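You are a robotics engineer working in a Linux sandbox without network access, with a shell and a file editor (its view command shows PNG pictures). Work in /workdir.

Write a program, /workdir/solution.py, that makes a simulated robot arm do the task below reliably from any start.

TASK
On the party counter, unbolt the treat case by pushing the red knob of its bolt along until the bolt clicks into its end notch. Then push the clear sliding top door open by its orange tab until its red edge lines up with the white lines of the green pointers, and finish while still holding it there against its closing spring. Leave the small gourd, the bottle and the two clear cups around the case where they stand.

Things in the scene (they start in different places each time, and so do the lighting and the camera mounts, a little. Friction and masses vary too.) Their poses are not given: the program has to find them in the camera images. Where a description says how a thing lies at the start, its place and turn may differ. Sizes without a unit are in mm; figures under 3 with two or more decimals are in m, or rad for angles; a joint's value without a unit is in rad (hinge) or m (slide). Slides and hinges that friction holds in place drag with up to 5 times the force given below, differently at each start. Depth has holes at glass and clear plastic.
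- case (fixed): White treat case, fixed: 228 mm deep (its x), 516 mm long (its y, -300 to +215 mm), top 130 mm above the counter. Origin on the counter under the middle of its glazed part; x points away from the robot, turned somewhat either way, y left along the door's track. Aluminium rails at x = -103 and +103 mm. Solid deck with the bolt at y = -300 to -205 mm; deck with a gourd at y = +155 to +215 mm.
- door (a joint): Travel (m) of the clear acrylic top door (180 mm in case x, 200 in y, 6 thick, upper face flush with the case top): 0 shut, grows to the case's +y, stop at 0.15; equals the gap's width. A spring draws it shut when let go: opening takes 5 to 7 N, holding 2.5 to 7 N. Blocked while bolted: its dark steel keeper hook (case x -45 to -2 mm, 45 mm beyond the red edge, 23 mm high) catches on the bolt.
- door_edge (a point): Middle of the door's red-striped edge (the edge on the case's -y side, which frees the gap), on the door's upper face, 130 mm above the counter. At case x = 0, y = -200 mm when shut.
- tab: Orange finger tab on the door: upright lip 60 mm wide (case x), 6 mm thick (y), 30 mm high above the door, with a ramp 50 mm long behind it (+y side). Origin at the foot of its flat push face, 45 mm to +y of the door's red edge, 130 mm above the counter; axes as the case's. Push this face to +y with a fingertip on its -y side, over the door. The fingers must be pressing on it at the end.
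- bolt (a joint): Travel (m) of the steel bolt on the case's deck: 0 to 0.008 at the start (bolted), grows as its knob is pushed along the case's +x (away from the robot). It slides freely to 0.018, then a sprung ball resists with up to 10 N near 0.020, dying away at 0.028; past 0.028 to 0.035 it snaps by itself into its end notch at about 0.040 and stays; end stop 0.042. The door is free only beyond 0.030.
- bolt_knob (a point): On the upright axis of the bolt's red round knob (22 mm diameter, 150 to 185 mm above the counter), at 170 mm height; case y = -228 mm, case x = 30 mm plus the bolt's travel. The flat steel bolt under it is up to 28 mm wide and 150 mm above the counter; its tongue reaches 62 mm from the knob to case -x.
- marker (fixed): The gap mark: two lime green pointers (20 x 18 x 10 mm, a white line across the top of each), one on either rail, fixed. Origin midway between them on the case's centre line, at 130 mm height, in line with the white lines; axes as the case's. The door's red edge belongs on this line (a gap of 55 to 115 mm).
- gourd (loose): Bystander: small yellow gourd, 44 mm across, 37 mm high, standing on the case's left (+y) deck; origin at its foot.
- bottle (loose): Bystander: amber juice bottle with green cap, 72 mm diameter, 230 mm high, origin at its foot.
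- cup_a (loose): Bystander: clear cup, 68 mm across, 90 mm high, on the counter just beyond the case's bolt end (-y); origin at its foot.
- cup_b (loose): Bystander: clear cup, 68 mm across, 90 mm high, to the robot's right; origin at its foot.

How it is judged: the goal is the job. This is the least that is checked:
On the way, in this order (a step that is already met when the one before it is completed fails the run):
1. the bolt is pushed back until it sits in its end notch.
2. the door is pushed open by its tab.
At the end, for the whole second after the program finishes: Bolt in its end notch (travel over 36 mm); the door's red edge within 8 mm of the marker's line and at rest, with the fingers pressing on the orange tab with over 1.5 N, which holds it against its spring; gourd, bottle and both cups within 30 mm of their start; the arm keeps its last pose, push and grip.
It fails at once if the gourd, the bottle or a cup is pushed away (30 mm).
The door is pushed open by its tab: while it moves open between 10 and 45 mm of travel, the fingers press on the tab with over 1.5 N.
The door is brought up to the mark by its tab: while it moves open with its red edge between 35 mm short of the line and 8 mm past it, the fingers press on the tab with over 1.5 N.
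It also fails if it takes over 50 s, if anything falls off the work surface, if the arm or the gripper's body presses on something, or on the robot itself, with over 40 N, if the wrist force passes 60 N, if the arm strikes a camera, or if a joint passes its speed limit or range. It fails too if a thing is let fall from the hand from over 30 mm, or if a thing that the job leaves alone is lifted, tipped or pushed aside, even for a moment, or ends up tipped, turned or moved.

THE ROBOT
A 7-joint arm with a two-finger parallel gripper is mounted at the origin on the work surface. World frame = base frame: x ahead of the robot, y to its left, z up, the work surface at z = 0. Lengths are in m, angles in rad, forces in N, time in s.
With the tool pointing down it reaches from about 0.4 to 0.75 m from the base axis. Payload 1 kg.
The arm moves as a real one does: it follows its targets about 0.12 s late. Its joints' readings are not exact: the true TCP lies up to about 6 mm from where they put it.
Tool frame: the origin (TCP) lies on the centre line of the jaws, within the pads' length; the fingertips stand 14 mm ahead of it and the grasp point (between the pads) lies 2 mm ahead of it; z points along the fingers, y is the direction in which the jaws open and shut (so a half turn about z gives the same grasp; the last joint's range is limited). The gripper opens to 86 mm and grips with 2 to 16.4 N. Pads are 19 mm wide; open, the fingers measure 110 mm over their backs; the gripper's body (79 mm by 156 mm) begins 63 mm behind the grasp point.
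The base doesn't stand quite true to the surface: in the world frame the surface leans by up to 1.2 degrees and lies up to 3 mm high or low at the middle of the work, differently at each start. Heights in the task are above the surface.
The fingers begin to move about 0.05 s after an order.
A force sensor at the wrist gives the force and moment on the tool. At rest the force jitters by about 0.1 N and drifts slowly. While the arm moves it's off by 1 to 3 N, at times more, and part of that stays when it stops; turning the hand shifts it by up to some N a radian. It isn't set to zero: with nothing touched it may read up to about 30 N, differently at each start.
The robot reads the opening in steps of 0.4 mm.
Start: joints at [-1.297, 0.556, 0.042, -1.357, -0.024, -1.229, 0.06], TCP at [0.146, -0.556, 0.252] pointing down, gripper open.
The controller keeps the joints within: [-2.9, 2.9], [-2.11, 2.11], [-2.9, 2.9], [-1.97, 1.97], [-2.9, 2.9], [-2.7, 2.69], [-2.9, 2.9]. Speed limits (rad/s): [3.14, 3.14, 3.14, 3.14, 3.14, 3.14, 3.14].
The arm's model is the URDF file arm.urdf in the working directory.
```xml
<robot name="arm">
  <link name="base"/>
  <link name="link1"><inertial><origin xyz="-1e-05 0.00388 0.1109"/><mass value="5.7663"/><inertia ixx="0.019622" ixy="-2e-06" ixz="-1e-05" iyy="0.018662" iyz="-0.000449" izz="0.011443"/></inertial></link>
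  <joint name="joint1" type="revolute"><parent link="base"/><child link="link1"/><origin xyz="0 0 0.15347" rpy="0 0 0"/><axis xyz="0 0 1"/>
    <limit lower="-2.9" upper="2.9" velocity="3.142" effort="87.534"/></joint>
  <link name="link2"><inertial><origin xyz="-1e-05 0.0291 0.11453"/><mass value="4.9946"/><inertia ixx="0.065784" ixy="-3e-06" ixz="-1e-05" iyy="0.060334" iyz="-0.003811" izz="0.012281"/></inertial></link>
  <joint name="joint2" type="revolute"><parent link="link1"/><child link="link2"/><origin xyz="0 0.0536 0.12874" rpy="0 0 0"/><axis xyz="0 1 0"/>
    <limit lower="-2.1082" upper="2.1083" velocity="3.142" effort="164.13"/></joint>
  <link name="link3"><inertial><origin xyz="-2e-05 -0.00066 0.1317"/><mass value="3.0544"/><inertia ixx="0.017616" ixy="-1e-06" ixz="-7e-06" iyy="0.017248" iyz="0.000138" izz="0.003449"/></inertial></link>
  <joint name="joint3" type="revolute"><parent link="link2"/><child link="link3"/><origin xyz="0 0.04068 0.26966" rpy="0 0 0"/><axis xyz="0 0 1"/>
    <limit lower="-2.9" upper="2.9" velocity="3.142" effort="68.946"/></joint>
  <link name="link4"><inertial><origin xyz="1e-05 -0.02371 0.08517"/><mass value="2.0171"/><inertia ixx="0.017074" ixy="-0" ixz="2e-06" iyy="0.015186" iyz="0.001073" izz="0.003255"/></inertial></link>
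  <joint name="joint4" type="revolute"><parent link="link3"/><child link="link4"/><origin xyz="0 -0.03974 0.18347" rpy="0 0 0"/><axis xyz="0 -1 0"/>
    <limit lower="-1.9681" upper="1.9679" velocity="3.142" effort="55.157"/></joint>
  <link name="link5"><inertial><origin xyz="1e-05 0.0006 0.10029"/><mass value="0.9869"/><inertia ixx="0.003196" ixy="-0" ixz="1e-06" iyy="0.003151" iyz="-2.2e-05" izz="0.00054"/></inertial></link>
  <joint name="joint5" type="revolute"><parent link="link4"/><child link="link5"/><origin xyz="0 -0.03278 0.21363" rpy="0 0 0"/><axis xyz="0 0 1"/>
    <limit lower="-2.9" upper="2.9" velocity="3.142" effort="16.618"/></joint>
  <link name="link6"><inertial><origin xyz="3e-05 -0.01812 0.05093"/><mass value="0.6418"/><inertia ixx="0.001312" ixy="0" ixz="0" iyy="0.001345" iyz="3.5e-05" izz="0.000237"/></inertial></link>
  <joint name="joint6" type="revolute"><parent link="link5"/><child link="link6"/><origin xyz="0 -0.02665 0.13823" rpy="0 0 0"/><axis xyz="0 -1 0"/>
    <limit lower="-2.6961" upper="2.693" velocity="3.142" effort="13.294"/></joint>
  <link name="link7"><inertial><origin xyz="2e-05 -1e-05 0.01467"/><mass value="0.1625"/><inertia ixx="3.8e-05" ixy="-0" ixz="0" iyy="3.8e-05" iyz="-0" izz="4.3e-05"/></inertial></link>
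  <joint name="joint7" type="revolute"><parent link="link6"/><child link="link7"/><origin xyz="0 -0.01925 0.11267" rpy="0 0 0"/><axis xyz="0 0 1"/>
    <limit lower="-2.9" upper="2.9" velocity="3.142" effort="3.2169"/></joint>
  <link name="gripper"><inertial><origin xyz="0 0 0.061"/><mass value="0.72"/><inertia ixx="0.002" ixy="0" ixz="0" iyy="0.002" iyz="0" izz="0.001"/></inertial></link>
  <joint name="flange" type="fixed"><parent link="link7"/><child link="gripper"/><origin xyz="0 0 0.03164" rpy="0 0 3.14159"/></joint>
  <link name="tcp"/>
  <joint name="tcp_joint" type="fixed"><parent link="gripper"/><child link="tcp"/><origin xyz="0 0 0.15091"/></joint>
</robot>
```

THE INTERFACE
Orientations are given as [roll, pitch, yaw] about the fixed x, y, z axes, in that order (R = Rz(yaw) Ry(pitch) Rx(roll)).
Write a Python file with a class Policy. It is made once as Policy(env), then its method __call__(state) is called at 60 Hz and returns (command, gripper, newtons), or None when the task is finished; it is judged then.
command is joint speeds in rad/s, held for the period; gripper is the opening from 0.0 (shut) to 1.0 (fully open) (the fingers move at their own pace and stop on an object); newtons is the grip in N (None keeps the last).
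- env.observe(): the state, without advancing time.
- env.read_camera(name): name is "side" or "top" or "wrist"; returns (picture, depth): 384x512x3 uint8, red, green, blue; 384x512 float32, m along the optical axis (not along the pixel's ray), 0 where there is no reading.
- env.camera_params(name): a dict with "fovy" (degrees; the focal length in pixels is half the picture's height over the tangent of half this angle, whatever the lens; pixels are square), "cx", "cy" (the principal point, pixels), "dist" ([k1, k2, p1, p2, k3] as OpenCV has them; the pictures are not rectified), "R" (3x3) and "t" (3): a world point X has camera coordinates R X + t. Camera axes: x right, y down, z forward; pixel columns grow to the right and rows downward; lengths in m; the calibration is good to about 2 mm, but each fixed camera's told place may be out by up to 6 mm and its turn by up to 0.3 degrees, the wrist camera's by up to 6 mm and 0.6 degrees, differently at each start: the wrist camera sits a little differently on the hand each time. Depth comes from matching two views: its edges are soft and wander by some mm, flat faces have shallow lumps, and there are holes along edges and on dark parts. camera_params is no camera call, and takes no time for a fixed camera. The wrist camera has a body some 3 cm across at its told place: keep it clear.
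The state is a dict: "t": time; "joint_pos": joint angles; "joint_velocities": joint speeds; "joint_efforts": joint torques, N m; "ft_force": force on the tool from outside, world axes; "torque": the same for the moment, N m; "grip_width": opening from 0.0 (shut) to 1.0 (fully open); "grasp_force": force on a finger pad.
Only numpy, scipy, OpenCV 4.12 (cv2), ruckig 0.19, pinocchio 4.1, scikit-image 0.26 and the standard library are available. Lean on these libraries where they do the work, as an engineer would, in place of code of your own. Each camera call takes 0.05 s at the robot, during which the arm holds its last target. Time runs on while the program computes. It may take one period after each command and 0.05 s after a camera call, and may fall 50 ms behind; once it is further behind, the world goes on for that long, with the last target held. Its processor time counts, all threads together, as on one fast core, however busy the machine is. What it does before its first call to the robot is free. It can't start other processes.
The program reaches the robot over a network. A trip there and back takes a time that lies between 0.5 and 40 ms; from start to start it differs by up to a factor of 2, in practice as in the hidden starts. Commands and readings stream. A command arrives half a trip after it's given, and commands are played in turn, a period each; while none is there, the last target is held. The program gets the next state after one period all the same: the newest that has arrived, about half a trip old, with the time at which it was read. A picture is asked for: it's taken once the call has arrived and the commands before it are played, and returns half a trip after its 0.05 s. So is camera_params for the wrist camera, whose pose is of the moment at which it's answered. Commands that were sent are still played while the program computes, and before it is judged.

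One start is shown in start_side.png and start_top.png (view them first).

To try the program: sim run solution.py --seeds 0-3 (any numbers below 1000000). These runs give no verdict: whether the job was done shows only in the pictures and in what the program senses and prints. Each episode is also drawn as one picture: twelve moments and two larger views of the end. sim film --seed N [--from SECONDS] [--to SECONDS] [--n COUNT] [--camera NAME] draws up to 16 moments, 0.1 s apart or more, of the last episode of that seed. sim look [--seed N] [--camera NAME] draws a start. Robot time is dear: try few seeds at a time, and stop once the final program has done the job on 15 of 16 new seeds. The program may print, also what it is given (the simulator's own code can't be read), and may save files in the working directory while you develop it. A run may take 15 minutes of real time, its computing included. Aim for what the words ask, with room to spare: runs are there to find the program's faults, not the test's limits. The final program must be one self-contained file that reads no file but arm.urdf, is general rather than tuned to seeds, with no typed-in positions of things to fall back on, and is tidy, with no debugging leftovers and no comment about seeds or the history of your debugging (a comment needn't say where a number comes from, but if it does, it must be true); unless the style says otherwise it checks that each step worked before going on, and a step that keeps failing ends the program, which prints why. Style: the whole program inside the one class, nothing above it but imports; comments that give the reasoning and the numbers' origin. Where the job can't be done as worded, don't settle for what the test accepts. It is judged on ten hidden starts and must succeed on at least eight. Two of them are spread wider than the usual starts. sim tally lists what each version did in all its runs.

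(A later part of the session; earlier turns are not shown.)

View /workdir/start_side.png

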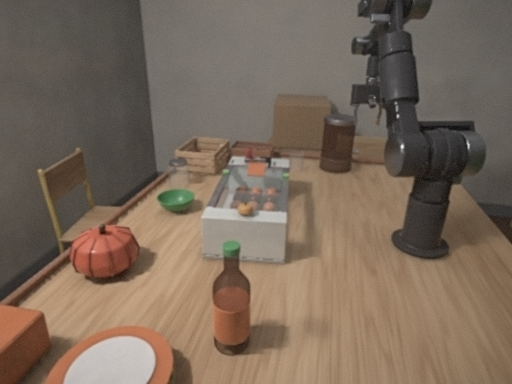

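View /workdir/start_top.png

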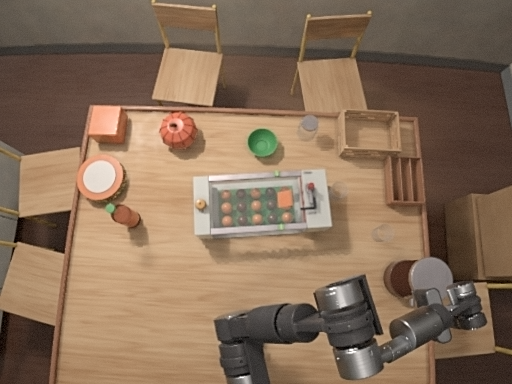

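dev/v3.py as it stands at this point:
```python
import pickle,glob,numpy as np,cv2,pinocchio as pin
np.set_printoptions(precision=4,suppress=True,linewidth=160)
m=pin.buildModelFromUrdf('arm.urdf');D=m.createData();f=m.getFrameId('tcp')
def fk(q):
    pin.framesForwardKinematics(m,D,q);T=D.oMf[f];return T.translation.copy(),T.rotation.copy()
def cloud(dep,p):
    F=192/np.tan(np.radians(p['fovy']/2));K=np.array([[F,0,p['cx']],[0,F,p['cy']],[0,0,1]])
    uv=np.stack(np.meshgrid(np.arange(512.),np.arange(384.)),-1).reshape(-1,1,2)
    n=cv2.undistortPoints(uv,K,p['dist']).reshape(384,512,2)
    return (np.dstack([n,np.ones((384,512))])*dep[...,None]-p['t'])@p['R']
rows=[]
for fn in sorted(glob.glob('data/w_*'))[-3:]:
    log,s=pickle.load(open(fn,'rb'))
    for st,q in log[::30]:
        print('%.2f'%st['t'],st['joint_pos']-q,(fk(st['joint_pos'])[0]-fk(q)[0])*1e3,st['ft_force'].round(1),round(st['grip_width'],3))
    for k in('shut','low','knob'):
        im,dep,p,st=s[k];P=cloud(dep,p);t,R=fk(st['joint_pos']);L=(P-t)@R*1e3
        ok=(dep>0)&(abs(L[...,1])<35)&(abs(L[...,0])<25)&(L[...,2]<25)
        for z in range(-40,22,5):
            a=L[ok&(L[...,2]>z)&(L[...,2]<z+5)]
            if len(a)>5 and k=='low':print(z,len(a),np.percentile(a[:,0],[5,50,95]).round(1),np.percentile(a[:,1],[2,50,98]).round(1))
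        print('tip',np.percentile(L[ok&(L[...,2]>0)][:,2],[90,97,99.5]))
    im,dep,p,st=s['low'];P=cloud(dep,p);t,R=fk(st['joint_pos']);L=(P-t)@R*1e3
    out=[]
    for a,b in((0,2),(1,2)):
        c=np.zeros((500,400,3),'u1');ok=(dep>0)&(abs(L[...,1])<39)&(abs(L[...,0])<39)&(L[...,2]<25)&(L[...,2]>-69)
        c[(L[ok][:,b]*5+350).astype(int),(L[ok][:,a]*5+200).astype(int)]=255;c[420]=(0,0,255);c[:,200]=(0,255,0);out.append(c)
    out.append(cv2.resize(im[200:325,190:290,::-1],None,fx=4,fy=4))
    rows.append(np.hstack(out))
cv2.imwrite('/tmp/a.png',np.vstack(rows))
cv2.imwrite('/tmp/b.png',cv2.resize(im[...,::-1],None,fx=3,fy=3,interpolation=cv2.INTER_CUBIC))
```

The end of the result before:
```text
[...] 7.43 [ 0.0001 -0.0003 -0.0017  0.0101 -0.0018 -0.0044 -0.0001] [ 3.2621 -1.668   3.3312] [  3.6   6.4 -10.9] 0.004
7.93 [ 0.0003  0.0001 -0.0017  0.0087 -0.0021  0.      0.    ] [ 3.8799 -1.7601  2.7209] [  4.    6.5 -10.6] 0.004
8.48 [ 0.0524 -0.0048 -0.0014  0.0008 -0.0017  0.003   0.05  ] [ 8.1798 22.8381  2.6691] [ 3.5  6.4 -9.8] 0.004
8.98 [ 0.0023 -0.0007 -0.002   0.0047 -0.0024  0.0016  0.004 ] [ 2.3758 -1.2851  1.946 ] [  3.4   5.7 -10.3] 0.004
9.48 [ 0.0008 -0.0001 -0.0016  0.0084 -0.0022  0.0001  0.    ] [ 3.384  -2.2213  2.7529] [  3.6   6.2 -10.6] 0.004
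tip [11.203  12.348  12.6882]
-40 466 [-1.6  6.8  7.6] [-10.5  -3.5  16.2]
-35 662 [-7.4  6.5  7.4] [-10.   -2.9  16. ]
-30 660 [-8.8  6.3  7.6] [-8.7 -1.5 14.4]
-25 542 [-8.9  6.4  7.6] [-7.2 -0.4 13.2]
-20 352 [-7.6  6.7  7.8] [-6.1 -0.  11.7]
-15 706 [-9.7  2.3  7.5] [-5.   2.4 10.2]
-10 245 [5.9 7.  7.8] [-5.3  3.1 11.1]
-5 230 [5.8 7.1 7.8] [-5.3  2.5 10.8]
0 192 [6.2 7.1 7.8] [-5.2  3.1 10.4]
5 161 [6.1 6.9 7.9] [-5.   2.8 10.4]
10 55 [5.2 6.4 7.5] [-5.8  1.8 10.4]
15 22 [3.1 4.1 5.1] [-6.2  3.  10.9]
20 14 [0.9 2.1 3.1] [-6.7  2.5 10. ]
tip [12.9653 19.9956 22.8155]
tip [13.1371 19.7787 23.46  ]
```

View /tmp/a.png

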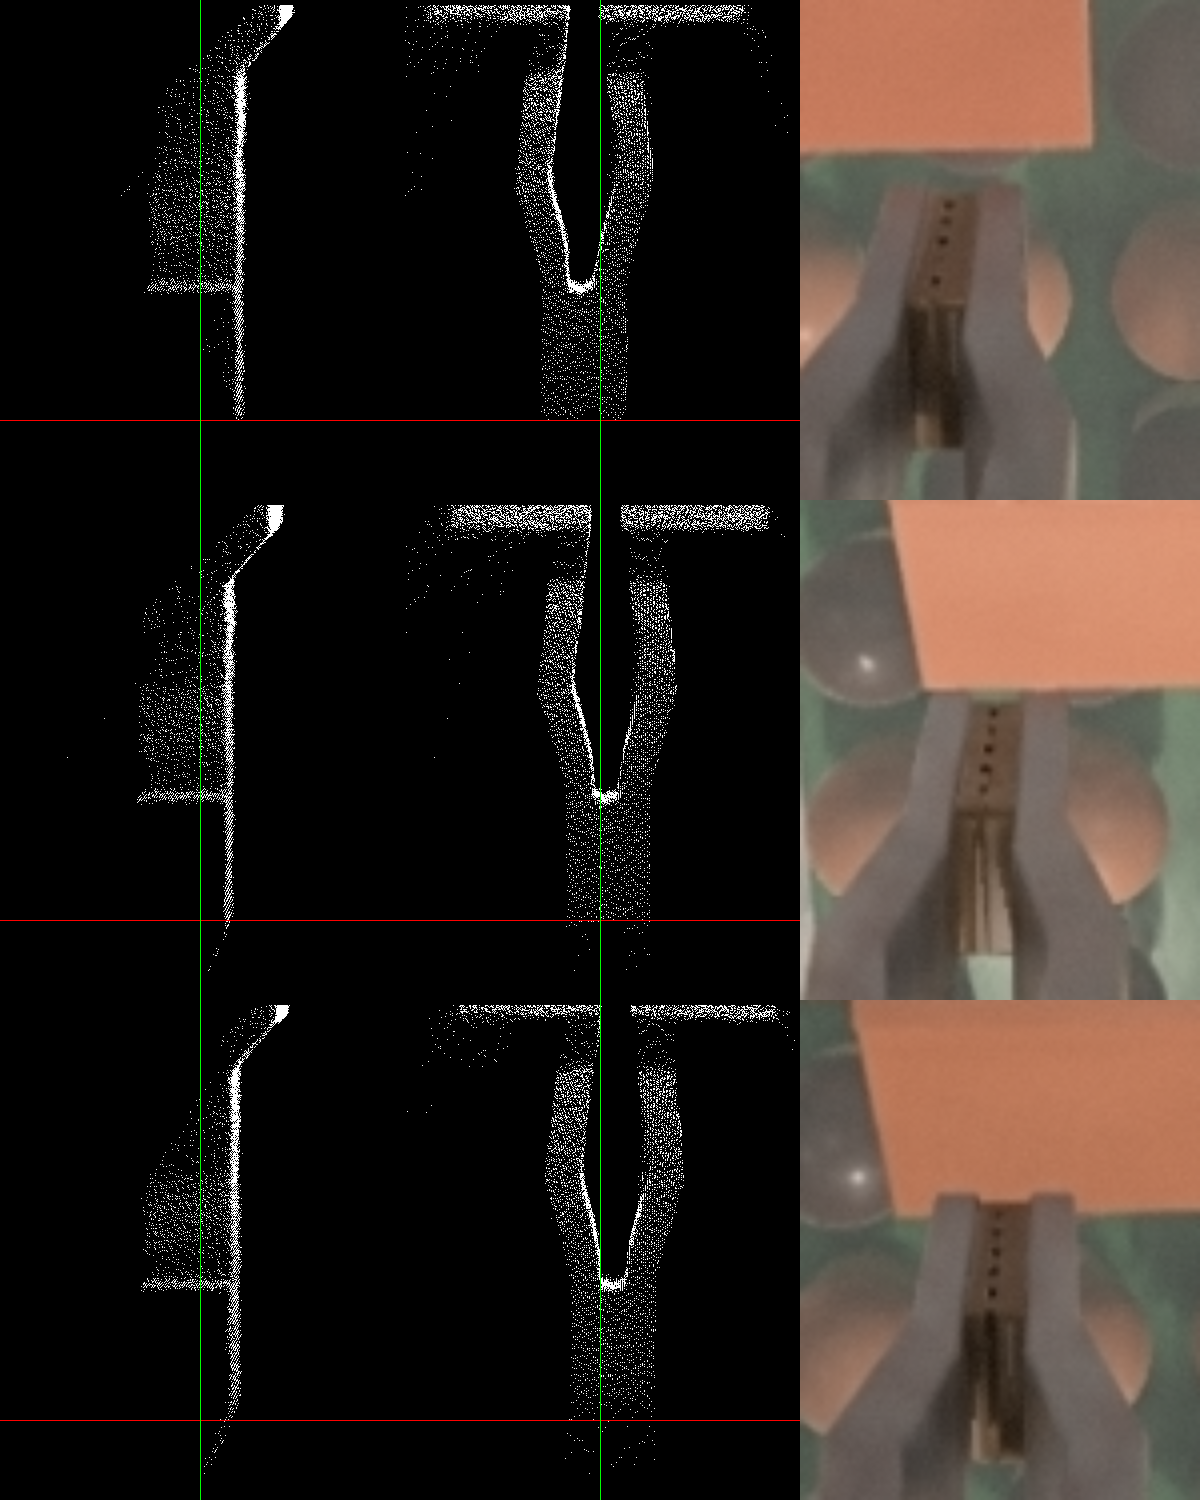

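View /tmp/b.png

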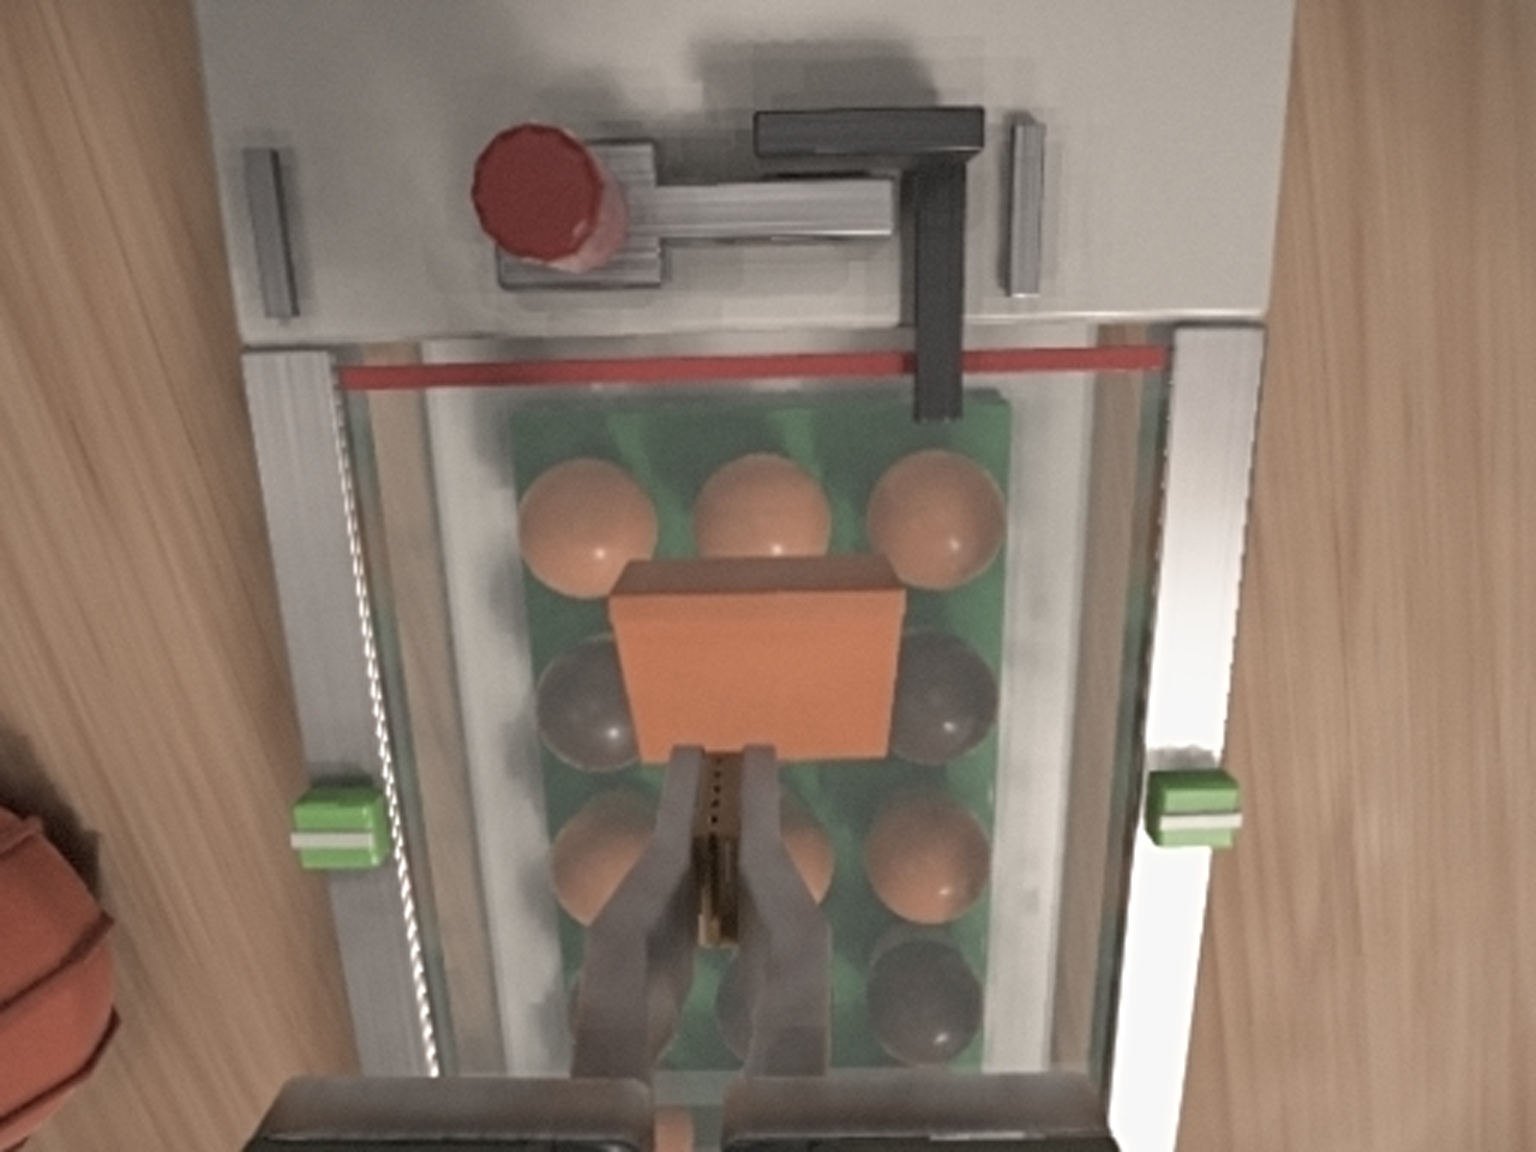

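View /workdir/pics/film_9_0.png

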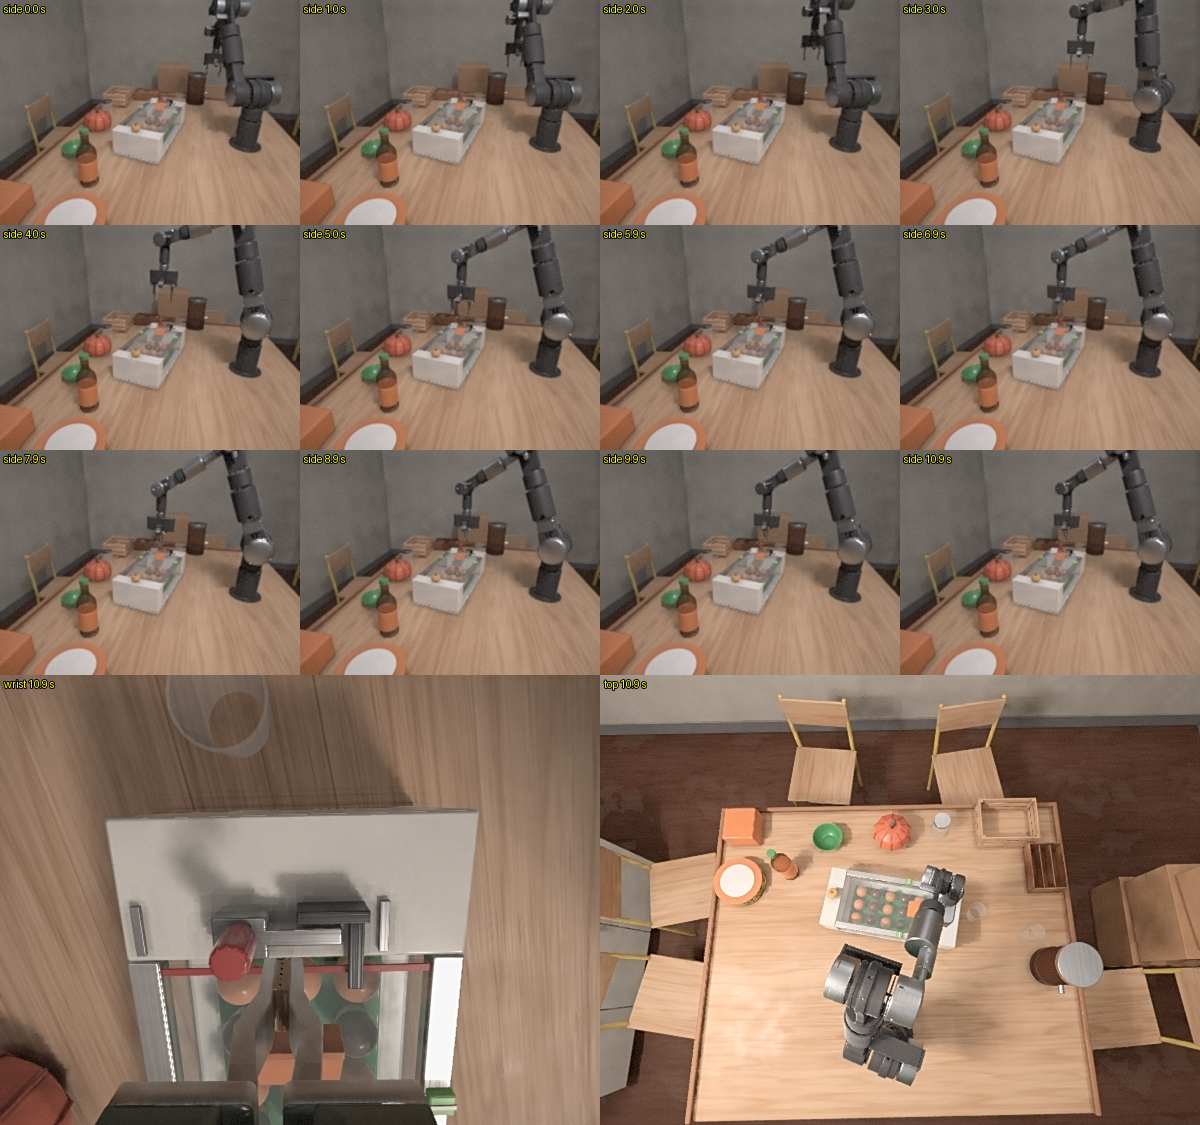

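```bash
cd /workdir; cat > dev/v4.py <<'E'
exec(open('dev/v3.py').read().split('rows=[]')[0])
rows=[]
for fn in sorted(glob.glob('data/w_*'))[-3:]:
  log,s=pickle.load(open(fn,'rb'))
  for k in ('shut','low'):
    im,dep,p,st=s[k];P=cloud(dep,p);t,R=fk(st['joint_pos'])
    C=R@np.array([[0,-1,0],[-1,0,0],[0,0,-1.]]);o=t-C@[0,-.13,.25 if k=='shut' else .215]
    L=(P-o)@C; ok=dep>0
    dk=ok&(abs(L[...,2]-.13)<.02)&(L[...,1]<-.215)
    A=L[dk]
    for th in(.01,.005,.002,.0015):
        c=np.linalg.lstsq(np.c_[A[:,:2],np.ones(len(A))],A[:,2],rcond=None)[0];B=L[dk];r=B[:,2]-B[:,:2]@c[:2]-c[2];A=B[abs(r)<th]
    H=L[...,2]-L[...,:2]@c[:2]-c[2]
    hsv=cv2.cvtColor(im,cv2.COLOR_RGB2HSV).astype(int);h,S,V=hsv.transpose(2,0,1)
    red=((h>172)|(h<4))&(S>90);gr=(h>35)&(h<65)&(S>70)&ok&(H>0)
    print(k,'plane',c,'rail',[np.median(H[ok&(abs(abs(L[...,0])-.103)<.02)&(abs(H)<.02)&(abs(L[...,1]-y)<.01)&(L[...,0]*sg>0)]).round(4) for y in(-.18,-.14,-.06) for sg in(-1,1)])
    for sg in(-1,1):
        g=gr&(L[...,0]*sg>0);print(' ptr h',np.percentile(H[g],[20,50,80]),np.median(L[g],0),np.median(hsv[g],0))
    kn=ok&(H>.045)&(L[...,1]<-.2)&(H<.07);print(' knob',np.median(H[kn]),L[kn].mean(0),np.median(hsv[kn],0))
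    sp=red&ok&(abs(H)<.006);print(' stripe h',np.median(H[sp]),np.median(hsv[sp],0))
    ray=cloud(np.ones_like(dep),p);cam=(-p['R'].T@p['t']-o)@C;ray=(ray-o)@C-cam
    n=np.r_[-c[:2],1];Q=cam+ray*((c[2]-cam@n)/(ray@n))[...,None]
    a=Q[red&(abs(Q[...,1]+.2)<.02)&(H<.01)&(abs(Q[...,0]-.03)>.03)];l=np.polyfit(a[:,0],a[:,1],1);r=a[:,1]-np.polyval(l,a[:,0]);print(' stripe',l,np.percentile(r,[2,98]))
    Y=(L[...,1]-np.polyval(l,L[...,0]));YQ=(Q[...,1]-np.polyval(l,Q[...,0]))
    print(' knob dy',Y[kn].mean(),'tab face',np.median(Y[ok&(abs(L[...,0])<.02)&(H>.008)&(H<.022)&(abs(Y-.045)<.008)]))
    w=(abs(Q[...,0]+.01)<.015)
    print([ (y,int(np.median((im[...,0].astype(int)-im[...,1])[w&(abs(YQ*1e3-y)<.4)])),int(np.median(V[w&(abs(YQ*1e3-y)<.4)]))) for y in range(-11,5)])
E
python dev/v4.py; for i in 10 11 12 13 14 15 16 17 18 19 20 21; do sim look --seed $i --camera top >/dev/null; done; python -c "
import cv2,numpy as np
a=[cv2.imread('pics/look_%d.png'%i)[80:,50:500] for i in range(10,22)]
cv2.imwrite('/tmp/a.png',np.vstack([np.hstack(a[i:i+4]) for i in (0,4,8)]))"
```

View /tmp/a.png

```text
shut plane [-0.0233  0.0168  0.122 ] rail [np.float64(-0.0004), np.float64(-0.0008), np.float64(-0.0001), np.float64(-0.0009), np.float64(-0.0011), np.float64(-0.0011)]
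 ptr h [0.0081 0.009  0.0096] [-0.0871 -0.1302  0.1307] [ 44.  74. 176.]
 ptr h [0.0061 0.0086 0.0096] [ 0.1168 -0.1216  0.1259] [ 46.  88. 162.]
 knob 0.05434608595692035 [ 0.0561 -0.2285  0.1703] [  1. 122. 133.]
 stripe h 0.0007893631245506905 [  2. 112. 145.]
 stripe [ 0.0321 -0.1996] [-0.002  0.002]
 knob dy -0.030743945899264814 tab face 0.04195064608261745
[(-11, 9, 164), (-10, 10, 168), (-9, 10, 164), (-8, 9, 139), (-7, 10, 153), (-6, 12, 148), (-5, 16, 115), (-4, 20, 120), (-3, 29, 124), (-2, 46, 134), (-1, 56, 141), (0, 62, 147), (1, 52, 141), (2, 40, 136), (3, 25, 134), (4, 13, 124)]
low plane [-0.0242  0.0166  0.1213] rail [np.float64(-0.0003), np.float64(-0.0007), np.float64(-0.0002), np.float64(-0.0008), np.float64(-0.0007), np.float64(-0.0012)]
 ptr h [0.0084 0.0092 0.0097] [-0.0866 -0.1314  0.1304] [ 44.   73.  176.5]
 ptr h [0.0062 0.0087 0.0096] [ 0.1153 -0.1219  0.1252] [ 47.   90.  165.5]
 knob 0.05435118643703618 [ 0.0553 -0.2289  0.1697] [  2. 122. 115.]
 stripe h 0.0007863282610131375 [  2. 114. 144.]
 stripe [ 0.0306 -0.2001] [-0.0021  0.002 ]
 knob dy -0.030518042585476038 tab face 0.042130308568341504
[(-11, 9, 159), (-10, 10, 170), (-9, 10, 157), (-8, 11, 150), (-7, 11, 160), (-6, 13, 153), (-5, 14, 117), (-4, 20, 117), (-3, 28, 117), (-2, 46, 127), (-1, 58, 143), (0, 57, 136), (1, 58, 143), (2, 40, 130), (3, 25, 135), (4, 11, 124)]
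shut plane [-0.024   0.0224  0.1201] rail [np.float64(-0.0005), np.float64(-0.0006), np.float64(-0.0006), np.float64(-0.0007), np.float64(-0.0011), np.float64(-0.0015)]
 ptr h [0.0065 0.0083 0.0094] [-0.1143 -0.1024  0.1289] [ 46.  87. 164.]
 ptr h [0.0069 0.0086 0.0094] [ 0.0892 -0.0974  0.1244] [ 46.  86. 169.]
 knob 0.05443715064045221 [ 0.0247 -0.2211  0.1683] [  1. 133. 140.]
 stripe h 0.0007468120203860673 [  2. 121. 139.]
 stripe [ 0.0236 -0.1908] [-0.0022  0.002 ]
 knob dy -0.03089905961230698 tab face 0.04187335668802608
[(-11, 11, 196), (-10, 12, 206), (-9, 12, 215), (-8, 12, 202), (-7, 11, 152), (-6, 11, 131), (-5, 13, 134), (-4, 19, 133), (-3, 32, 136), (-2, 48, 126), (-1, 62, 139), (0, 67, 143), (1, 63, 141), (2, 50, 147), (3, 29, 140), (4, 14, 115)]
low plane [-0.0244  0.0239  0.1205] rail [np.float64(-0.0006), np.float64(-0.0007), np.float64(-0.0008), np.float64(-0.001), np.float64(-0.0012), np.float64(-0.0014)]
 ptr h [0.006  0.0085 0.0094] [-0.1135 -0.1023  0.1294] [ 47.  90. 162.]
 ptr h [0.0067 0.0086 0.0094] [ 0.0889 -0.0974  0.1246] [ 46.   88.5 170. ]
 knob 0.05435553021602943 [ 0.0244 -0.2214  0.1683] [  1. 133. 124.]
 stripe h 0.0007372169440573312 [  2. 123. 144.]
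 stripe [ 0.0236 -0.191 ] [-0.0022  0.0021]
 knob dy -0.030952293395477445 tab face 0.04201876386988583
[(-11, 10, 176), (-10, 11, 177), (-9, 12, 193), (-8, 12, 181), (-7, 12, 144), (-6, 11, 142), (-5, 12, 125), (-4, 17, 144), (-3, 29, 131), (-2, 49, 125), (-1, 63, 139), (0, 69, 143), (1, 63, 140), (2, 51, 147), (3, 26, 141), (4, 12, 118)]
shut plane [-0.0007  0.0234  0.1314] rail [np.float64(-0.0006), np.float64(-0.0005), np.float64(-0.0007), np.float64(-0.0008), np.float64(-0.0011), np.float64(-0.0011)]
 ptr h [0.0055 0.0077 0.009 ] [-0.1084 -0.0941  0.137 ] [ 46.  86. 115.]
 ptr h [0.006  0.0084 0.0092] [ 0.0942 -0.0857  0.1378] [ 46.  88. 147.]
 knob 0.05447946325053821 [ 0.027  -0.2213  0.1801] [  1. 131. 137.]
 stripe h 0.0007374659750984669 [  2. 122. 139.]
 stripe [ 0.0254 -0.1912] [-0.0021  0.002 ]
 knob dy -0.030791511835450966 tab face 0.042253850755362726
[(-11, 10, 182), (-10, 10, 187), (-9, 11, 191), (-8, 11, 175), (-7, 11, 167), (-6, 11, 170), (-5, 12, 171), (-4, 18, 176), (-3, 30, 171), (-2, 48, 133), (-1, 64, 140), (0, 70, 145), (1, 66, 142), (2, 54, 139), (3, 31, 141), (4, 16, 139)]
low plane [-0.002   0.0251  0.1317] rail [np.float64(-0.0006), np.float64(-0.0007), np.float64(-0.001), np.float64(-0.001), np.float64(-0.0016), np.float64(-0.0015)]
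 ptr h [0.0046 0.0068 0.0082] [-0.1074 -0.0948  0.1364] [45. 92. 92.]
 ptr h [0.005  0.0079 0.0089] [ 0.0925 -0.0863  0.1373] [ 47.   91.5 147. ]
 knob 0.0545999683673383 [ 0.0263 -0.2219  0.1799] [  1. 131. 103.]
 stripe h 0.0007290641767339345 [  1. 125. 138.]
 stripe [ 0.0264 -0.1914] [-0.0021  0.0021]
 knob dy -0.031171581296896317 tab face 0.04198157751654388
[(-11, 10, 184), (-10, 10, 193), (-9, 11, 186), (-8, 11, 169), (-7, 11, 171), (-6, 11, 174), (-5, 12, 166), (-4, 17, 176), (-3, 31, 164), (-2, 51, 133), (-1, 68, 145), (0, 73, 150), (1, 68, 145), (2, 54, 140), (3, 29, 145), (4, 14, 128)]
[ WARN:0@0.057] global loadsave.cpp:275 findDecoder imread_('pics/look_16.png'): can't open/read file: check file path/integrity
Traceback (most recent call last):
  File "<string>", line 3, in <module>
    a=[cv2.imread('pics/look_%d.png'%i)[80:,50:500] for i in range(10,22)]
       ~~~~~~~~~~~~~~~~~~~~~~~~~~~~~~~~^^^^^^^^^^^^
TypeError: 'NoneType' object is not subscriptable
```

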